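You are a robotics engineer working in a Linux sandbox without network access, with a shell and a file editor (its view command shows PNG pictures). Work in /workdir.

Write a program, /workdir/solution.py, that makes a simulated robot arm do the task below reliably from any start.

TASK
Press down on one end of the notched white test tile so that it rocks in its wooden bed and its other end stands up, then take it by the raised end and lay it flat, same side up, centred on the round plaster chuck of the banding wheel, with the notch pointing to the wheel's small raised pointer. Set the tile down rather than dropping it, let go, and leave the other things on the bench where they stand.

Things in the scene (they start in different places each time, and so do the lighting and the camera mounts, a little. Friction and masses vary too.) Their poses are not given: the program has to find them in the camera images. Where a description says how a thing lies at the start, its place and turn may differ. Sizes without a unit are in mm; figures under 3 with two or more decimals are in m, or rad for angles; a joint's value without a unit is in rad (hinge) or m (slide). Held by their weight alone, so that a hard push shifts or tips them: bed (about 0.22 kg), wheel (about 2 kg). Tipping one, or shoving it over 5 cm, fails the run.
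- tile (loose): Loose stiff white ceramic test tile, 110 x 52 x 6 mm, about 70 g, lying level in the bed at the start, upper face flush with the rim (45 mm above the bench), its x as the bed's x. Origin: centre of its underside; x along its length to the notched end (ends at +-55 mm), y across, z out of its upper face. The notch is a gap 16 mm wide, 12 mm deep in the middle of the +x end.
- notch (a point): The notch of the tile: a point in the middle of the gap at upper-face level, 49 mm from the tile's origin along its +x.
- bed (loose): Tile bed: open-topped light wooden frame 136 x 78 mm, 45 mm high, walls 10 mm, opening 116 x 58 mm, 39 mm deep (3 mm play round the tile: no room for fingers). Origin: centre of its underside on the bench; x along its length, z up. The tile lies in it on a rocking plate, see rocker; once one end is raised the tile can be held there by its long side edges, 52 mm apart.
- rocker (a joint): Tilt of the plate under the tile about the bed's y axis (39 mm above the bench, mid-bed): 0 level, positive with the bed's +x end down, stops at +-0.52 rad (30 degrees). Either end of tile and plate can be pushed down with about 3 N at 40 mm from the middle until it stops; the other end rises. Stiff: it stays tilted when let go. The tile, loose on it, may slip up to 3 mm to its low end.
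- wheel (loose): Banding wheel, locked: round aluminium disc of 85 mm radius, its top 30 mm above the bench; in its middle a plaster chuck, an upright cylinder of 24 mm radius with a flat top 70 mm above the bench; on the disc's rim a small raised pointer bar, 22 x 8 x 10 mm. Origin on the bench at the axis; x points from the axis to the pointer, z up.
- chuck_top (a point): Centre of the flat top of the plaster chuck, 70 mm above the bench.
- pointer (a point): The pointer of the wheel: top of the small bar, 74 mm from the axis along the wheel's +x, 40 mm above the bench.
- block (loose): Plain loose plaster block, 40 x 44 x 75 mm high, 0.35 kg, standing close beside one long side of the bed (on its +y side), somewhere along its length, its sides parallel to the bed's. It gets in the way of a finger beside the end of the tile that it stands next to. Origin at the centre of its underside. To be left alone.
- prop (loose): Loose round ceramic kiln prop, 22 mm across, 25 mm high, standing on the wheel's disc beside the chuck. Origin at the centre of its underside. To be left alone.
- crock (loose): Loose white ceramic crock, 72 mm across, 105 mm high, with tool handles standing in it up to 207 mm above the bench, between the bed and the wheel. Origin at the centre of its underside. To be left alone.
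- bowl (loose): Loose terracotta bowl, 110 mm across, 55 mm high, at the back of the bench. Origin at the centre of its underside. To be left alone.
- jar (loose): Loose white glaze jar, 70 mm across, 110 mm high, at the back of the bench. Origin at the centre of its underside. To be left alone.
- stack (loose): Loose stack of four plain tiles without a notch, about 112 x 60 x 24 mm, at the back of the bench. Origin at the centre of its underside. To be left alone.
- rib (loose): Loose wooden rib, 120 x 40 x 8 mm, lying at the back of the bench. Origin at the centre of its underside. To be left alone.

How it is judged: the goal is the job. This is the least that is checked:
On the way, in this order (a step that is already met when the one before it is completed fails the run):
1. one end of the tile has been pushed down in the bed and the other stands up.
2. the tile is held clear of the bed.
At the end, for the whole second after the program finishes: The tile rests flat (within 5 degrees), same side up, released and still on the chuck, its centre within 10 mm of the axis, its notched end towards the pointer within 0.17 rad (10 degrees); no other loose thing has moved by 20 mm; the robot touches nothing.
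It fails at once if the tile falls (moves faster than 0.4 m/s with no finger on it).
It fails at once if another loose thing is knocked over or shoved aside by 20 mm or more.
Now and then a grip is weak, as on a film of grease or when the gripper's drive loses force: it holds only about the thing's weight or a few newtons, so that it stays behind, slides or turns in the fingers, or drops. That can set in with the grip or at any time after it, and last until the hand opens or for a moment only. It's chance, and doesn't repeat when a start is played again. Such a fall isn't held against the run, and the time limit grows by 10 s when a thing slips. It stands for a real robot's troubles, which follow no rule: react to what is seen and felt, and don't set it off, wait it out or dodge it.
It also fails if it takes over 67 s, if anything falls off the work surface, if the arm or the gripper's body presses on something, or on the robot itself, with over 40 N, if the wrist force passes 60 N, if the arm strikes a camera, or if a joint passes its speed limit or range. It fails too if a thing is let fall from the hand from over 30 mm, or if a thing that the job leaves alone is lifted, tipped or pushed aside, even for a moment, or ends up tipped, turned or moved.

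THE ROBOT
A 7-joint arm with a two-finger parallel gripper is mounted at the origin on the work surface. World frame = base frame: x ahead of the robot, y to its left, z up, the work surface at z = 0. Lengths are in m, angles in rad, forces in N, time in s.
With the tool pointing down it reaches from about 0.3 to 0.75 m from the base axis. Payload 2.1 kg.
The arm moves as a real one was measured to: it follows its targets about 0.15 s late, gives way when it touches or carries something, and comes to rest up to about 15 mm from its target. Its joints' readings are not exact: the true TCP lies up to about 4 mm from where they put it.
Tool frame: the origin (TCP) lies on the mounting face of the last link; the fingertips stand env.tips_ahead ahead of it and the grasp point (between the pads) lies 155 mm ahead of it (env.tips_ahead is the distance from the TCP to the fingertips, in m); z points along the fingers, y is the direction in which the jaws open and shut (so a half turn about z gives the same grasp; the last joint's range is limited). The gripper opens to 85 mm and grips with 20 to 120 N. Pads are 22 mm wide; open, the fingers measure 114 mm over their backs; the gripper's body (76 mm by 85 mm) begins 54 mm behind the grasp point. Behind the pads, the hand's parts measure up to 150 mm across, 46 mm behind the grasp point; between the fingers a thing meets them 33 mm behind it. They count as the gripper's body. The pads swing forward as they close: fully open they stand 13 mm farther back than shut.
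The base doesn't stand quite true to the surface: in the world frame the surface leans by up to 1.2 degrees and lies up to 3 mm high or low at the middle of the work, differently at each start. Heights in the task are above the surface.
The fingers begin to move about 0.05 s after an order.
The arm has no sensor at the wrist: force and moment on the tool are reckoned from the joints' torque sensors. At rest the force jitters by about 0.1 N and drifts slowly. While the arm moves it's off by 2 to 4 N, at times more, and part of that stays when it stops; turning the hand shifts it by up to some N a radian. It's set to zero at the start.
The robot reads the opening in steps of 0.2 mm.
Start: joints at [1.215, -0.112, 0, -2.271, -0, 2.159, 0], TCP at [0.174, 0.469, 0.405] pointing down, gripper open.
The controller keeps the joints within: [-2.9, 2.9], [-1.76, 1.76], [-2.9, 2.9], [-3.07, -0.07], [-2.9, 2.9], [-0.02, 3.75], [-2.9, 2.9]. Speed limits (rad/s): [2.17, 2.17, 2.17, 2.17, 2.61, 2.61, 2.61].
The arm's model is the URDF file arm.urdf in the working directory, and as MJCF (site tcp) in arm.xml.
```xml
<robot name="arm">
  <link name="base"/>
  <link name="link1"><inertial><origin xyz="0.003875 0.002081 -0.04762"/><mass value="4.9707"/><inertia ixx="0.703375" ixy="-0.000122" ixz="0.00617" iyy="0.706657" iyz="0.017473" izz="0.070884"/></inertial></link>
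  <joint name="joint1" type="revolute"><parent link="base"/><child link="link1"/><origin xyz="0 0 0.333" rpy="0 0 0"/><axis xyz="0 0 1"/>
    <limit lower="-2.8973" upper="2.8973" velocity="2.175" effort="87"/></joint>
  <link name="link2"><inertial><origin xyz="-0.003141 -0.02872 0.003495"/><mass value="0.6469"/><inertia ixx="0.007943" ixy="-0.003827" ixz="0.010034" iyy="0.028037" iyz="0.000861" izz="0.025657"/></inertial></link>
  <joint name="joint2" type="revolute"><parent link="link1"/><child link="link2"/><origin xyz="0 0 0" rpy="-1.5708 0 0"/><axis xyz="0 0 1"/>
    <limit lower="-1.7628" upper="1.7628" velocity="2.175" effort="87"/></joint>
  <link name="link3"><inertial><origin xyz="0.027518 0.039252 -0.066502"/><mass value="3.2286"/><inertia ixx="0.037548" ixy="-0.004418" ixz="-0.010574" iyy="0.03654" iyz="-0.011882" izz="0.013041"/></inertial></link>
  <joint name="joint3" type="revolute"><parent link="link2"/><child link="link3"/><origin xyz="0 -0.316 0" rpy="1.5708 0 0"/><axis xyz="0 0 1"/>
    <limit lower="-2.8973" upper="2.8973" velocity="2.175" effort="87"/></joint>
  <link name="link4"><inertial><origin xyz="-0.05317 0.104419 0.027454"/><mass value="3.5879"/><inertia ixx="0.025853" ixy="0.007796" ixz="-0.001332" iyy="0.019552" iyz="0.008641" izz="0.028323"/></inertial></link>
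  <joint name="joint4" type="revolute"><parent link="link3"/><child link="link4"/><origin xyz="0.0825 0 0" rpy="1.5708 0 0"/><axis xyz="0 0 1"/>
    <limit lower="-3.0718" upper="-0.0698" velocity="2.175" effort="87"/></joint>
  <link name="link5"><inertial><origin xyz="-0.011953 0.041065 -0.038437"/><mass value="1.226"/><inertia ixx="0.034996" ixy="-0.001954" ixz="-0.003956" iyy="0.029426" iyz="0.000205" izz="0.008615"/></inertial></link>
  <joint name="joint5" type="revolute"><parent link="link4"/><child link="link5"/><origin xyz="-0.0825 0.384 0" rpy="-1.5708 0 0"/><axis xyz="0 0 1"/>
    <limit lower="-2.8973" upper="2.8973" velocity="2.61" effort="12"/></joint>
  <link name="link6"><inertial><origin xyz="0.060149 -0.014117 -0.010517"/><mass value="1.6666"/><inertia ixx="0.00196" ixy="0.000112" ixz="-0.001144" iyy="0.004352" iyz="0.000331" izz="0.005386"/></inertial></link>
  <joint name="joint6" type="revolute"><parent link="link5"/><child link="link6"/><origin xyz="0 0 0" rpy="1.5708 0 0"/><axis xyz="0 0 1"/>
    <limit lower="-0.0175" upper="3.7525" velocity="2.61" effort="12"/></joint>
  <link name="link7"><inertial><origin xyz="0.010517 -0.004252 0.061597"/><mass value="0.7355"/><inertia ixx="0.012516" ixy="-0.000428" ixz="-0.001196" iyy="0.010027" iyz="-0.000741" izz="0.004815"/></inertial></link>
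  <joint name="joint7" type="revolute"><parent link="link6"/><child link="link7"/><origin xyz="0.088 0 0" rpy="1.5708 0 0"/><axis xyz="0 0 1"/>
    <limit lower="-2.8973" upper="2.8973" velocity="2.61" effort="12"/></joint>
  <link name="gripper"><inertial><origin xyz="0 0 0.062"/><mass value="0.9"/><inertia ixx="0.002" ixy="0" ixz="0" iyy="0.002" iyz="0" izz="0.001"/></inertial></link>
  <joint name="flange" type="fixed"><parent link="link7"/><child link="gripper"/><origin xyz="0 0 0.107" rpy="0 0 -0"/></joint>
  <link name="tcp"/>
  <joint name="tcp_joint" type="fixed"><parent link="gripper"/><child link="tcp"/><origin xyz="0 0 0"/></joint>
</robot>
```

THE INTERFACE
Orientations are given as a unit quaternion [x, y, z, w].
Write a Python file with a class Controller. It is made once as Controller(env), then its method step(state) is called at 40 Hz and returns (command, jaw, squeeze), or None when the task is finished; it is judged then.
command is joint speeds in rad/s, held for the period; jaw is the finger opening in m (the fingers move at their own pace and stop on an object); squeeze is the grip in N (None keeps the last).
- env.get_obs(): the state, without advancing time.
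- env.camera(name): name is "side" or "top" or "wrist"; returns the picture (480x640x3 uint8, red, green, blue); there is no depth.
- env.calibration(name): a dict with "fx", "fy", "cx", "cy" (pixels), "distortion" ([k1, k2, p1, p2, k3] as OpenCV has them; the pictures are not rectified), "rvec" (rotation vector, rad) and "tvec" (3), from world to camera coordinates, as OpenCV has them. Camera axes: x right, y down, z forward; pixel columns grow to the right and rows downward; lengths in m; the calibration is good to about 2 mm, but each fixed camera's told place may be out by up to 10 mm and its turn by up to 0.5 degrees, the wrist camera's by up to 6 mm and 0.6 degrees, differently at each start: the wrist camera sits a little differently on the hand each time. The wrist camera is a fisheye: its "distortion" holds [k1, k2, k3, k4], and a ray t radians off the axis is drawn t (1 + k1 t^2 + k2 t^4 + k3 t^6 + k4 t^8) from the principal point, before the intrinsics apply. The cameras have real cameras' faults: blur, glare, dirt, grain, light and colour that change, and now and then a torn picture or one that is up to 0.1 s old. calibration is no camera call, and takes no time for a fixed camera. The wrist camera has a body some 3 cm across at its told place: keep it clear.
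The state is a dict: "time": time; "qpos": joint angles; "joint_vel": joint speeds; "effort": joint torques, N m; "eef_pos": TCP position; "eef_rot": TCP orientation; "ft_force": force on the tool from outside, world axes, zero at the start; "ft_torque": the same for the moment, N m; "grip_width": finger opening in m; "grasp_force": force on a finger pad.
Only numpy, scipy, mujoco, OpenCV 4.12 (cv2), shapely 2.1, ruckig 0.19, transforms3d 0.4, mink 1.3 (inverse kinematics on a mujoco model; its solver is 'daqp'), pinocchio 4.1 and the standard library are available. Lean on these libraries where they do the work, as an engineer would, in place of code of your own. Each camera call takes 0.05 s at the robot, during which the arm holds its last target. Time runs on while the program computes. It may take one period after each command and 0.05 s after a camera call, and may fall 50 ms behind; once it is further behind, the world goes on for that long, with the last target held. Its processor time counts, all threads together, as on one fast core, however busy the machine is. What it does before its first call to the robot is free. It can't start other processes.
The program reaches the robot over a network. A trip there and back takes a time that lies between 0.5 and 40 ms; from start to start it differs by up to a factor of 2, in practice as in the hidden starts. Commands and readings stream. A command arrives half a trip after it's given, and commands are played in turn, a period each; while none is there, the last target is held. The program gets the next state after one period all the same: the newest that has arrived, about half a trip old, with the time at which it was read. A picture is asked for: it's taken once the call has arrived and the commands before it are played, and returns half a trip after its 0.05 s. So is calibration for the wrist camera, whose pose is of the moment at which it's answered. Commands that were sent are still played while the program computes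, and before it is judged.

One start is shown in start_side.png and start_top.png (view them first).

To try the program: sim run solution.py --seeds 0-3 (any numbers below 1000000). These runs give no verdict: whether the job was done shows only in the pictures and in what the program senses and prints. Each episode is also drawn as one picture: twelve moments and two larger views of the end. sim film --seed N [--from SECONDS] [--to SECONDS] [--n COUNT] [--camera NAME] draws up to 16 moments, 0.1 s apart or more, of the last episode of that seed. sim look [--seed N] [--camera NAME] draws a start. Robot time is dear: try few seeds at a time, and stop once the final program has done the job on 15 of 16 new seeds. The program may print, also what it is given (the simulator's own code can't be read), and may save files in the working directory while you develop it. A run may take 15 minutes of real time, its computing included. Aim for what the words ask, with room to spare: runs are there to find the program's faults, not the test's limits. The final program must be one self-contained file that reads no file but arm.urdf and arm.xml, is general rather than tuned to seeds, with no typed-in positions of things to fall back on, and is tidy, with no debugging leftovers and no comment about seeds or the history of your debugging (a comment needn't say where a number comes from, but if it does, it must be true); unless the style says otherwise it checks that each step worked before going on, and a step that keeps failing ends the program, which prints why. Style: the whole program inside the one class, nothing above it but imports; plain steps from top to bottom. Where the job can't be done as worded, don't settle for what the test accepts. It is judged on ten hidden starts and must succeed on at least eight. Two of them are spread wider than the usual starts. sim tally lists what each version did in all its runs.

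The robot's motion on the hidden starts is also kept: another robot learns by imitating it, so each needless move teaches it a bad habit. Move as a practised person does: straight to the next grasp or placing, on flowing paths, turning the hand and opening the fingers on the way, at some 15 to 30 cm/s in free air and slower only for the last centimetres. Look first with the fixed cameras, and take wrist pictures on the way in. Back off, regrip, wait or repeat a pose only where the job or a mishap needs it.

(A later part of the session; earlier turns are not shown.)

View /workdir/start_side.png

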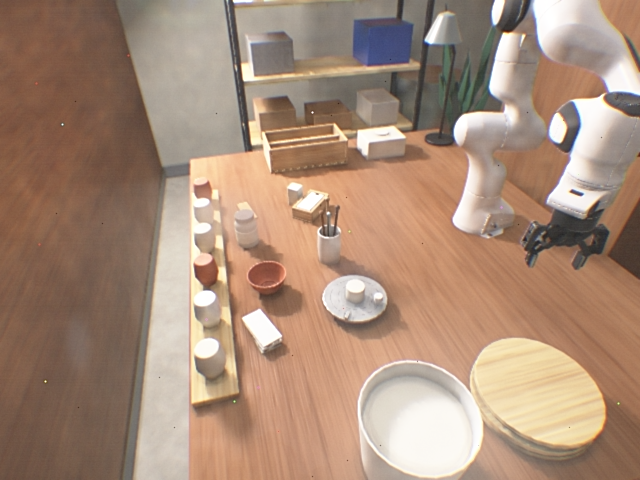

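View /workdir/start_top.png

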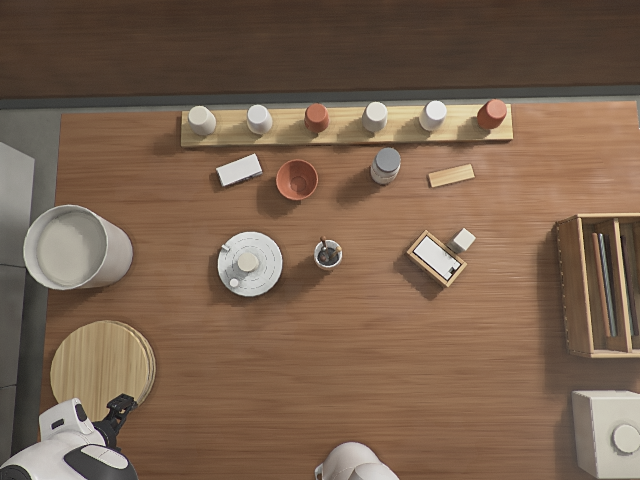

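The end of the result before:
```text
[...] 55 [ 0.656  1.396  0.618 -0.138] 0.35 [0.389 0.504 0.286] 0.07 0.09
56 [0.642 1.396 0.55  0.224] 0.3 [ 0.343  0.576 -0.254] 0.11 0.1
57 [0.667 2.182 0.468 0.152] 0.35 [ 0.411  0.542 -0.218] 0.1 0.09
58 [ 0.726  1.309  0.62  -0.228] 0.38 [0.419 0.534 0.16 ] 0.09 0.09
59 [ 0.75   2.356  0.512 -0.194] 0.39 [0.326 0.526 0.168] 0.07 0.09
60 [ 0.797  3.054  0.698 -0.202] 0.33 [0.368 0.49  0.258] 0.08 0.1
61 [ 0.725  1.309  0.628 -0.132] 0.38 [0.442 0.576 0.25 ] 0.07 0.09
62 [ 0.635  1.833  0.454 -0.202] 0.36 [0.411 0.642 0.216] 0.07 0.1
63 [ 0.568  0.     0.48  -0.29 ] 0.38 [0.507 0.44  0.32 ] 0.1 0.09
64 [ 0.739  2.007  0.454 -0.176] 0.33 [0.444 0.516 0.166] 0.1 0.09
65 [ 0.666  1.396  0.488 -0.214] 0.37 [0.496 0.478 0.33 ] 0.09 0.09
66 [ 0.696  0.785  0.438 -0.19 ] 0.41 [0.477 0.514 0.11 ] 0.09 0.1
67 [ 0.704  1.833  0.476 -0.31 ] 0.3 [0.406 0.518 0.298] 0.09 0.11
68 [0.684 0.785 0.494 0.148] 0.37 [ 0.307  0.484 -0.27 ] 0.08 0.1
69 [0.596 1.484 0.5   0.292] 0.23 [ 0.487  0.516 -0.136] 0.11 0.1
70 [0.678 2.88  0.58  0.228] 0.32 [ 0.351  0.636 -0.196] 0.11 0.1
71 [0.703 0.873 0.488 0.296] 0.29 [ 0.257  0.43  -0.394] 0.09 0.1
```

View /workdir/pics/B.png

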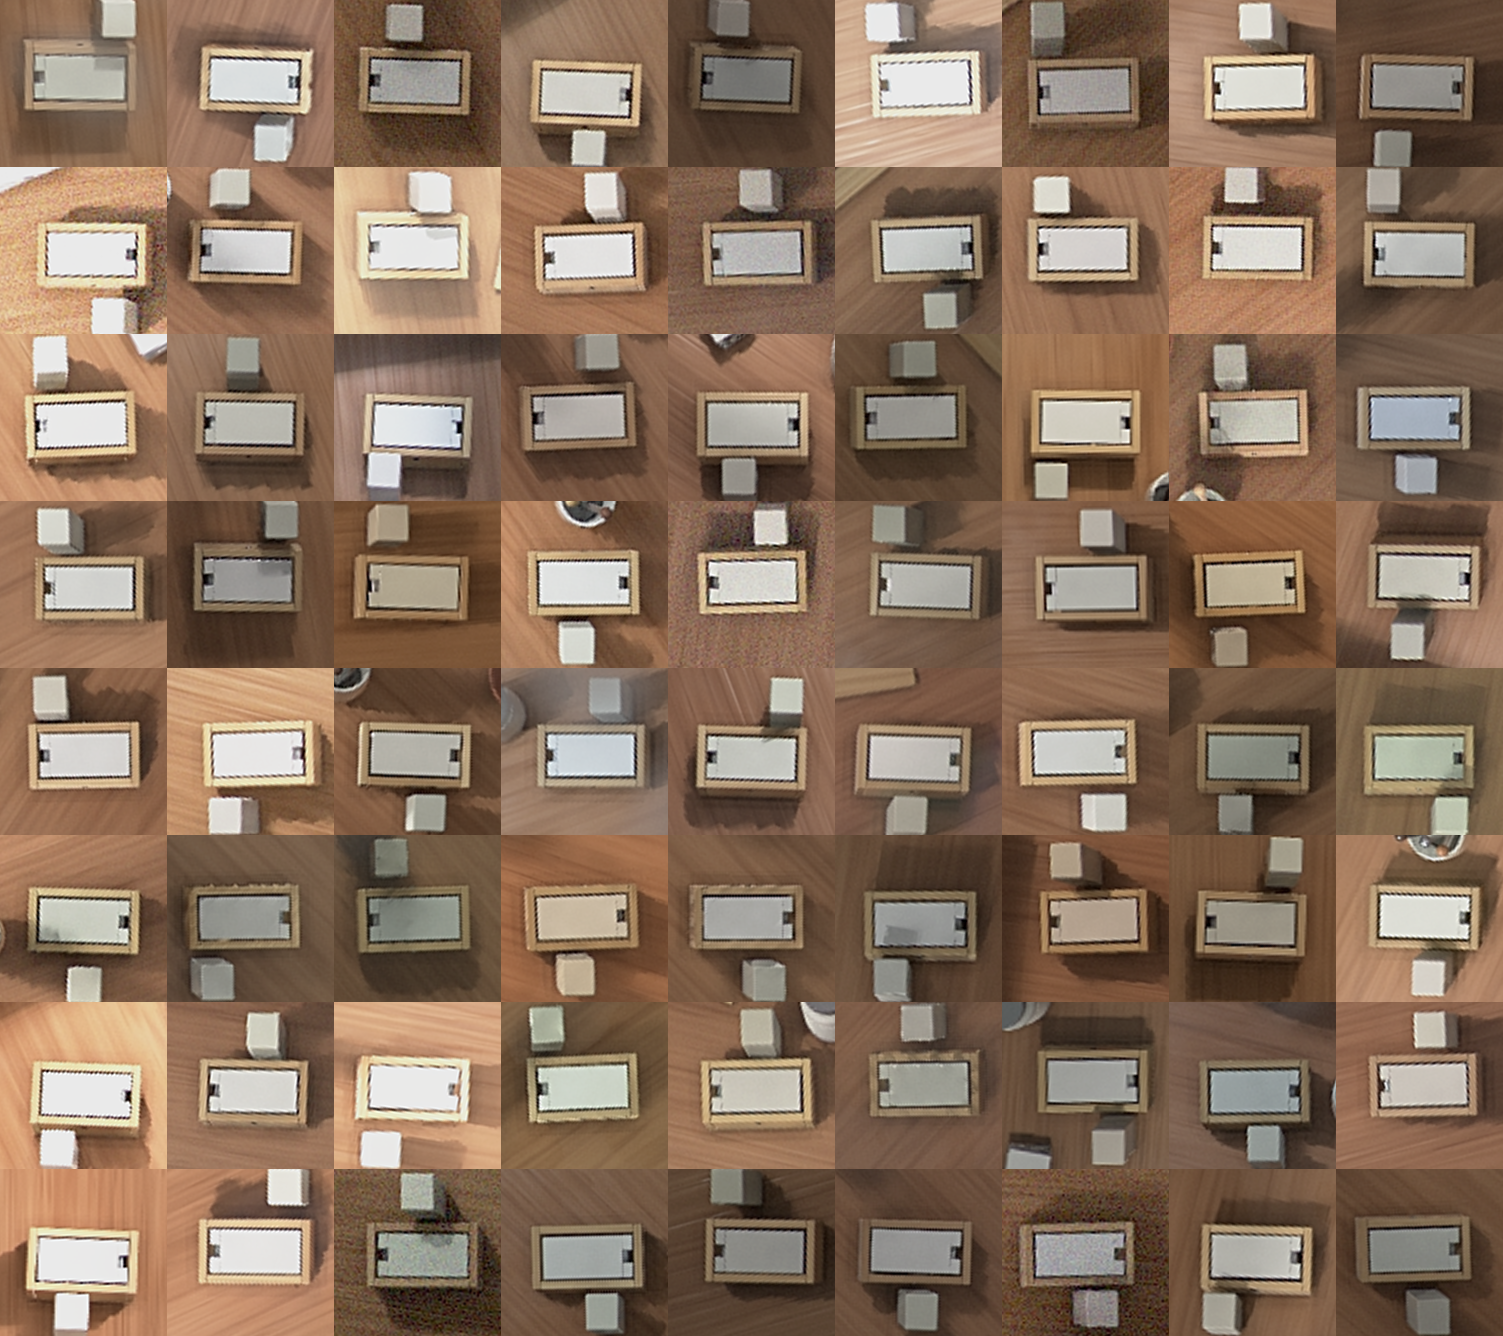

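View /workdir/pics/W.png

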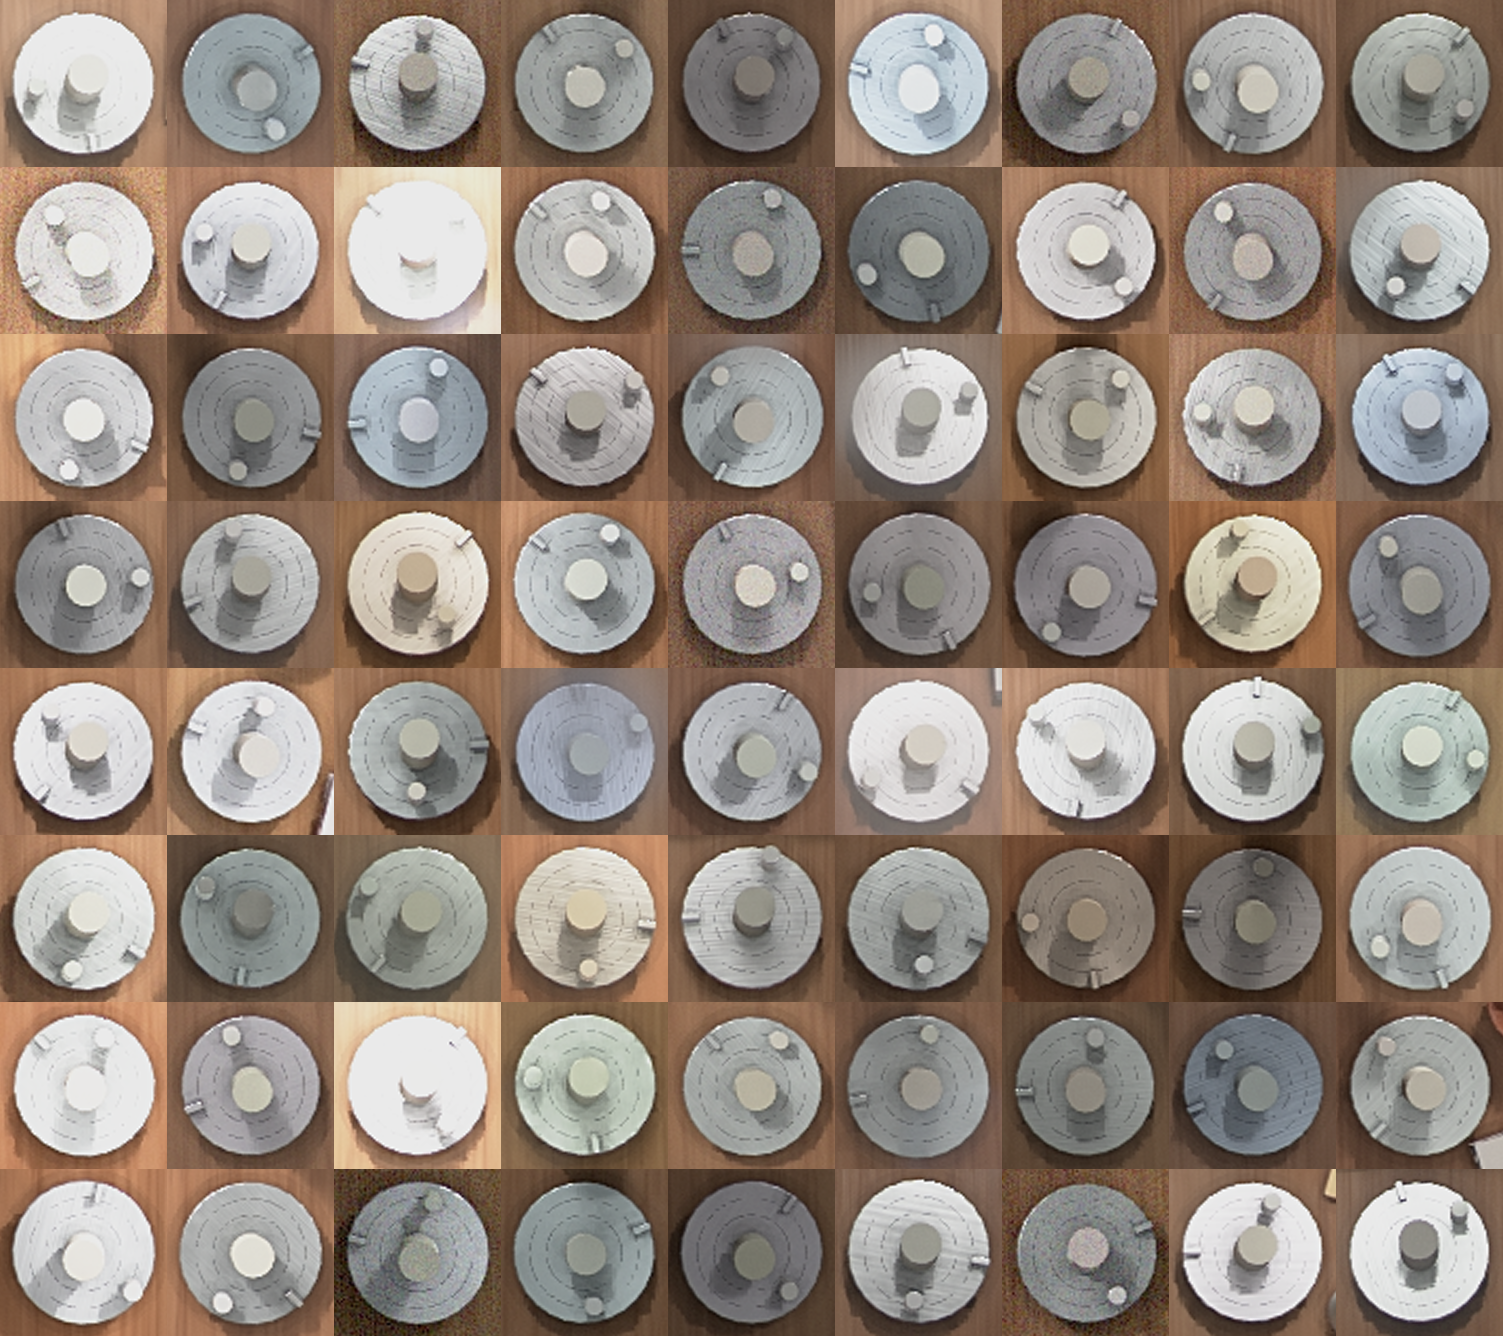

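```bash
cd /workdir; cat > dev/explore.py <<'E'
import sys; sys.path.insert(0,'/workdir/dev')
import numpy as np, cv2, pickle, time, os, mujoco, mink, top
from scipy.spatial.transform import Rotation as Rot
class Controller:
    def __init__(s, env):
        s.env=env; s.m=mujoco.MjModel.from_xml_path('arm.xml'); s.cfg=mink.Configuration(s.m)
        s.task=mink.FrameTask('tcp','site',1.,1.); s.post=mink.PostureTask(s.m,cost=[0,0,.01,0,0,0,0]); s.post.set_target(np.zeros(7))
        s.st=env.get_obs(); s.q=s.st['qpos'].copy(); s.cfg.update(s.q); s.log=[]; s.pics=[]; s.jaw=.085; s.g=s.job()
    def ik(s,p):
        R=Rot.from_euler('ZYX',[p[3],p[4],np.pi]).as_matrix()
        s.task.set_target(mink.SE3.from_rotation_and_translation(mink.SO3.from_matrix(R),p[:3]-R[:,2]*.155))
        for _ in range(2): s.cfg.integrate_inplace(mink.solve_ik(s.cfg,[s.task,s.post],1.,'daqp',1e-6,limits=[]),1.)
        return s.cfg.q.copy()
    def shot(s,n='wrist'):
        t0=s.env.get_obs()['time']; im=s.env.camera(n); o=s.env.get_obs()
        s.pics.append(dict(n=n,im=im,t0=t0,tin=s.st['time'],obs=o)); return im
    def go(s,p,T,shots=()):
        a=s.p.copy(); p=np.array(p,float); N=int(T*40)
        for i in range(1,N+1):
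            u=i/N; s.p=a+(p-a)*(u*u*(3-2*u))
            yield s.ik(s.p)
            if i in shots: s.shot()
    def job(s):
        e=s.env; top.C=e.calibration('top'); im=s.shot('top')[...,::-1]; s.shot('side'); s.shot()
        s.cal={n:e.calibration(n) for n in('top','side','wrist')}; s.cal['obs']=e.get_obs()
        b,_=top.bed(im); w,_=top.wheel(im); print(b,w); s.b=b;s.w=w
        s.p=np.array([*(s.st['eef_pos']-[0,0,.155]),1.215,0])
        yaw=b[1] if b[1]<np.pi/2 else b[1]-np.pi; d=np.array([np.cos(yaw),np.sin(yaw)])
        s.jaw=0
        yield from s.go([*(b[2:]+d*.035),.25,yaw,0],2.5,(60,80))
        yield from s.go([*(b[2:]+d*.035),.11,yaw,0],1.2,(10,20,30,40))
        yield from s.go(s.p,1); s.shot()
        s.cal['w2']=e.calibration('wrist'); s.cal['obs2']=e.get_obs()
        s.jaw=.066
        yield from s.go([*(b[2:]-d*.035),.11,yaw,0],1.,(20,))
        yield from s.go(s.p,.7); s.shot()
        yield from s.go([*(b[2:]),.27,yaw,0],1.)
        yield from s.go([*w[1:],.27,yaw,0],2.5,(60,80))
        yield from s.go([*w[1:],.12,yaw,0],1.2,(10,20,30,40))
        yield from s.go(s.p,.7); s.shot()
    def step(s,st):
        s.st=st; q=next(s.g,None)
        if q is None:
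            pickle.dump(dict(log=s.log,pics=s.pics,cal=s.cal,b=s.b,w=s.w),open(f'data/e{len([f for f in os.listdir("data") if f[0]=="e"])}.pkl','wb')); return None
        v=(q-s.q)*40; s.q=q; s.log.append(dict(st,ref=q,p=s.p.copy())); return v,s.jaw,40
E
sim run dev/explore.py --seeds 0-1
python - <<'E'
import pickle,numpy as np,cv2
for k in range(2):
    d=pickle.load(open(f'data/e{k}.pkl','rb'))
    P=[p for p in d['pics'] if p['n']=='wrist']
    print([(round(p['tin'],3),round(p['t0'],3),round(p['obs']['time'],3)) for p in d['pics']])
    ims=[p['im'][...,::-1] for p in [P[i] for i in (0,2,4,7,8,9,11,13,16)]]
    cv2.imwrite(f'pics/e{k}.png',np.vstack([np.hstack(ims[i:i+3]) for i in range(0,9,3)]))
E
python -c "import matplotlib; print(1)"
```

View /workdir/pics/e0.png

View /workdir/pics/e1.png

```text
seed 0: ran (14.57 s, 0.09 s of it while the program computed)
  peaks (forces smoothed over 0.04 s; joint_speed as a share of its limit): {'wrist_N': 3.24, 'joint_speed': 0.3}
  printed:
    [0.6506086  0.08726646 0.52       0.308     ] (0.29142773151397705, np.float64(0.5920000000000003), np.float64(-0.2959999999999998))
seed 1: ran (14.67 s, 0.09 s of it while the program computed)
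  peaks (forces smoothed over 0.04 s; joint_speed as a share of its limit): {'wrist_N': 3.8, 'joint_speed': 0.53}
  printed:
    [ 0.70631349  2.7925268   0.494      -0.16      ] (0.4005798101425171, np.float64(0.5900000000000003), np.float64(0.32200000000000073))
seed 0 drawn, picture: /workdir/pics/film_3_0.png
seed 1 drawn, picture: /workdir/pics/film_3_1.png
2 run
[(0.0, 0.0, 0.058), (0.0, 0.058, 0.133), (0.0, 0.133, 0.2), (1.817, 1.817, 1.883), (2.383, 2.383, 2.458), (3.208, 3.208, 3.275), (3.525, 3.525, 3.6), (3.85, 3.85, 3.917), (4.167, 4.167, 4.233), (5.433, 5.433, 5.508), (6.025, 6.025, 6.1), (7.3, 7.3, 7.367), (9.867, 9.867, 9.942), (10.442, 10.442, 10.508), (11.258, 11.258, 11.325), (11.575, 11.575, 11.65), (11.9, 11.9, 11.967), (12.217, 12.217, 12.292), (13.192, 13.192, 13.258)]
[(0.0, 0.0, 0.067), (0.0, 0.067, 0.133), (0.0, 0.133, 0.208), (1.817, 1.817, 1.892), (2.392, 2.392, 2.467), (3.217, 3.217, 3.292), (3.542, 3.542, 3.617), (3.867, 3.867, 3.942), (4.192, 4.192, 4.275), (5.475, 5.475, 5.55), (6.075, 6.075, 6.15), (7.35, 7.35, 7.425), (9.925, 9.925, 10.0), (10.5, 10.5, 10.575), (11.325, 11.325, 11.4), (11.65, 11.65, 11.725), (11.975, 11.975, 12.058), (12.308, 12.308, 12.383), (13.283, 13.283, 13.367)]
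Traceback (most recent call last):
  File "<string>", line 1, in <module>
    import matplotlib; print(1)
    ^^^^^^^^^^^^^^^^^
ModuleNotFoundError: No module named 'matplotlib'
```

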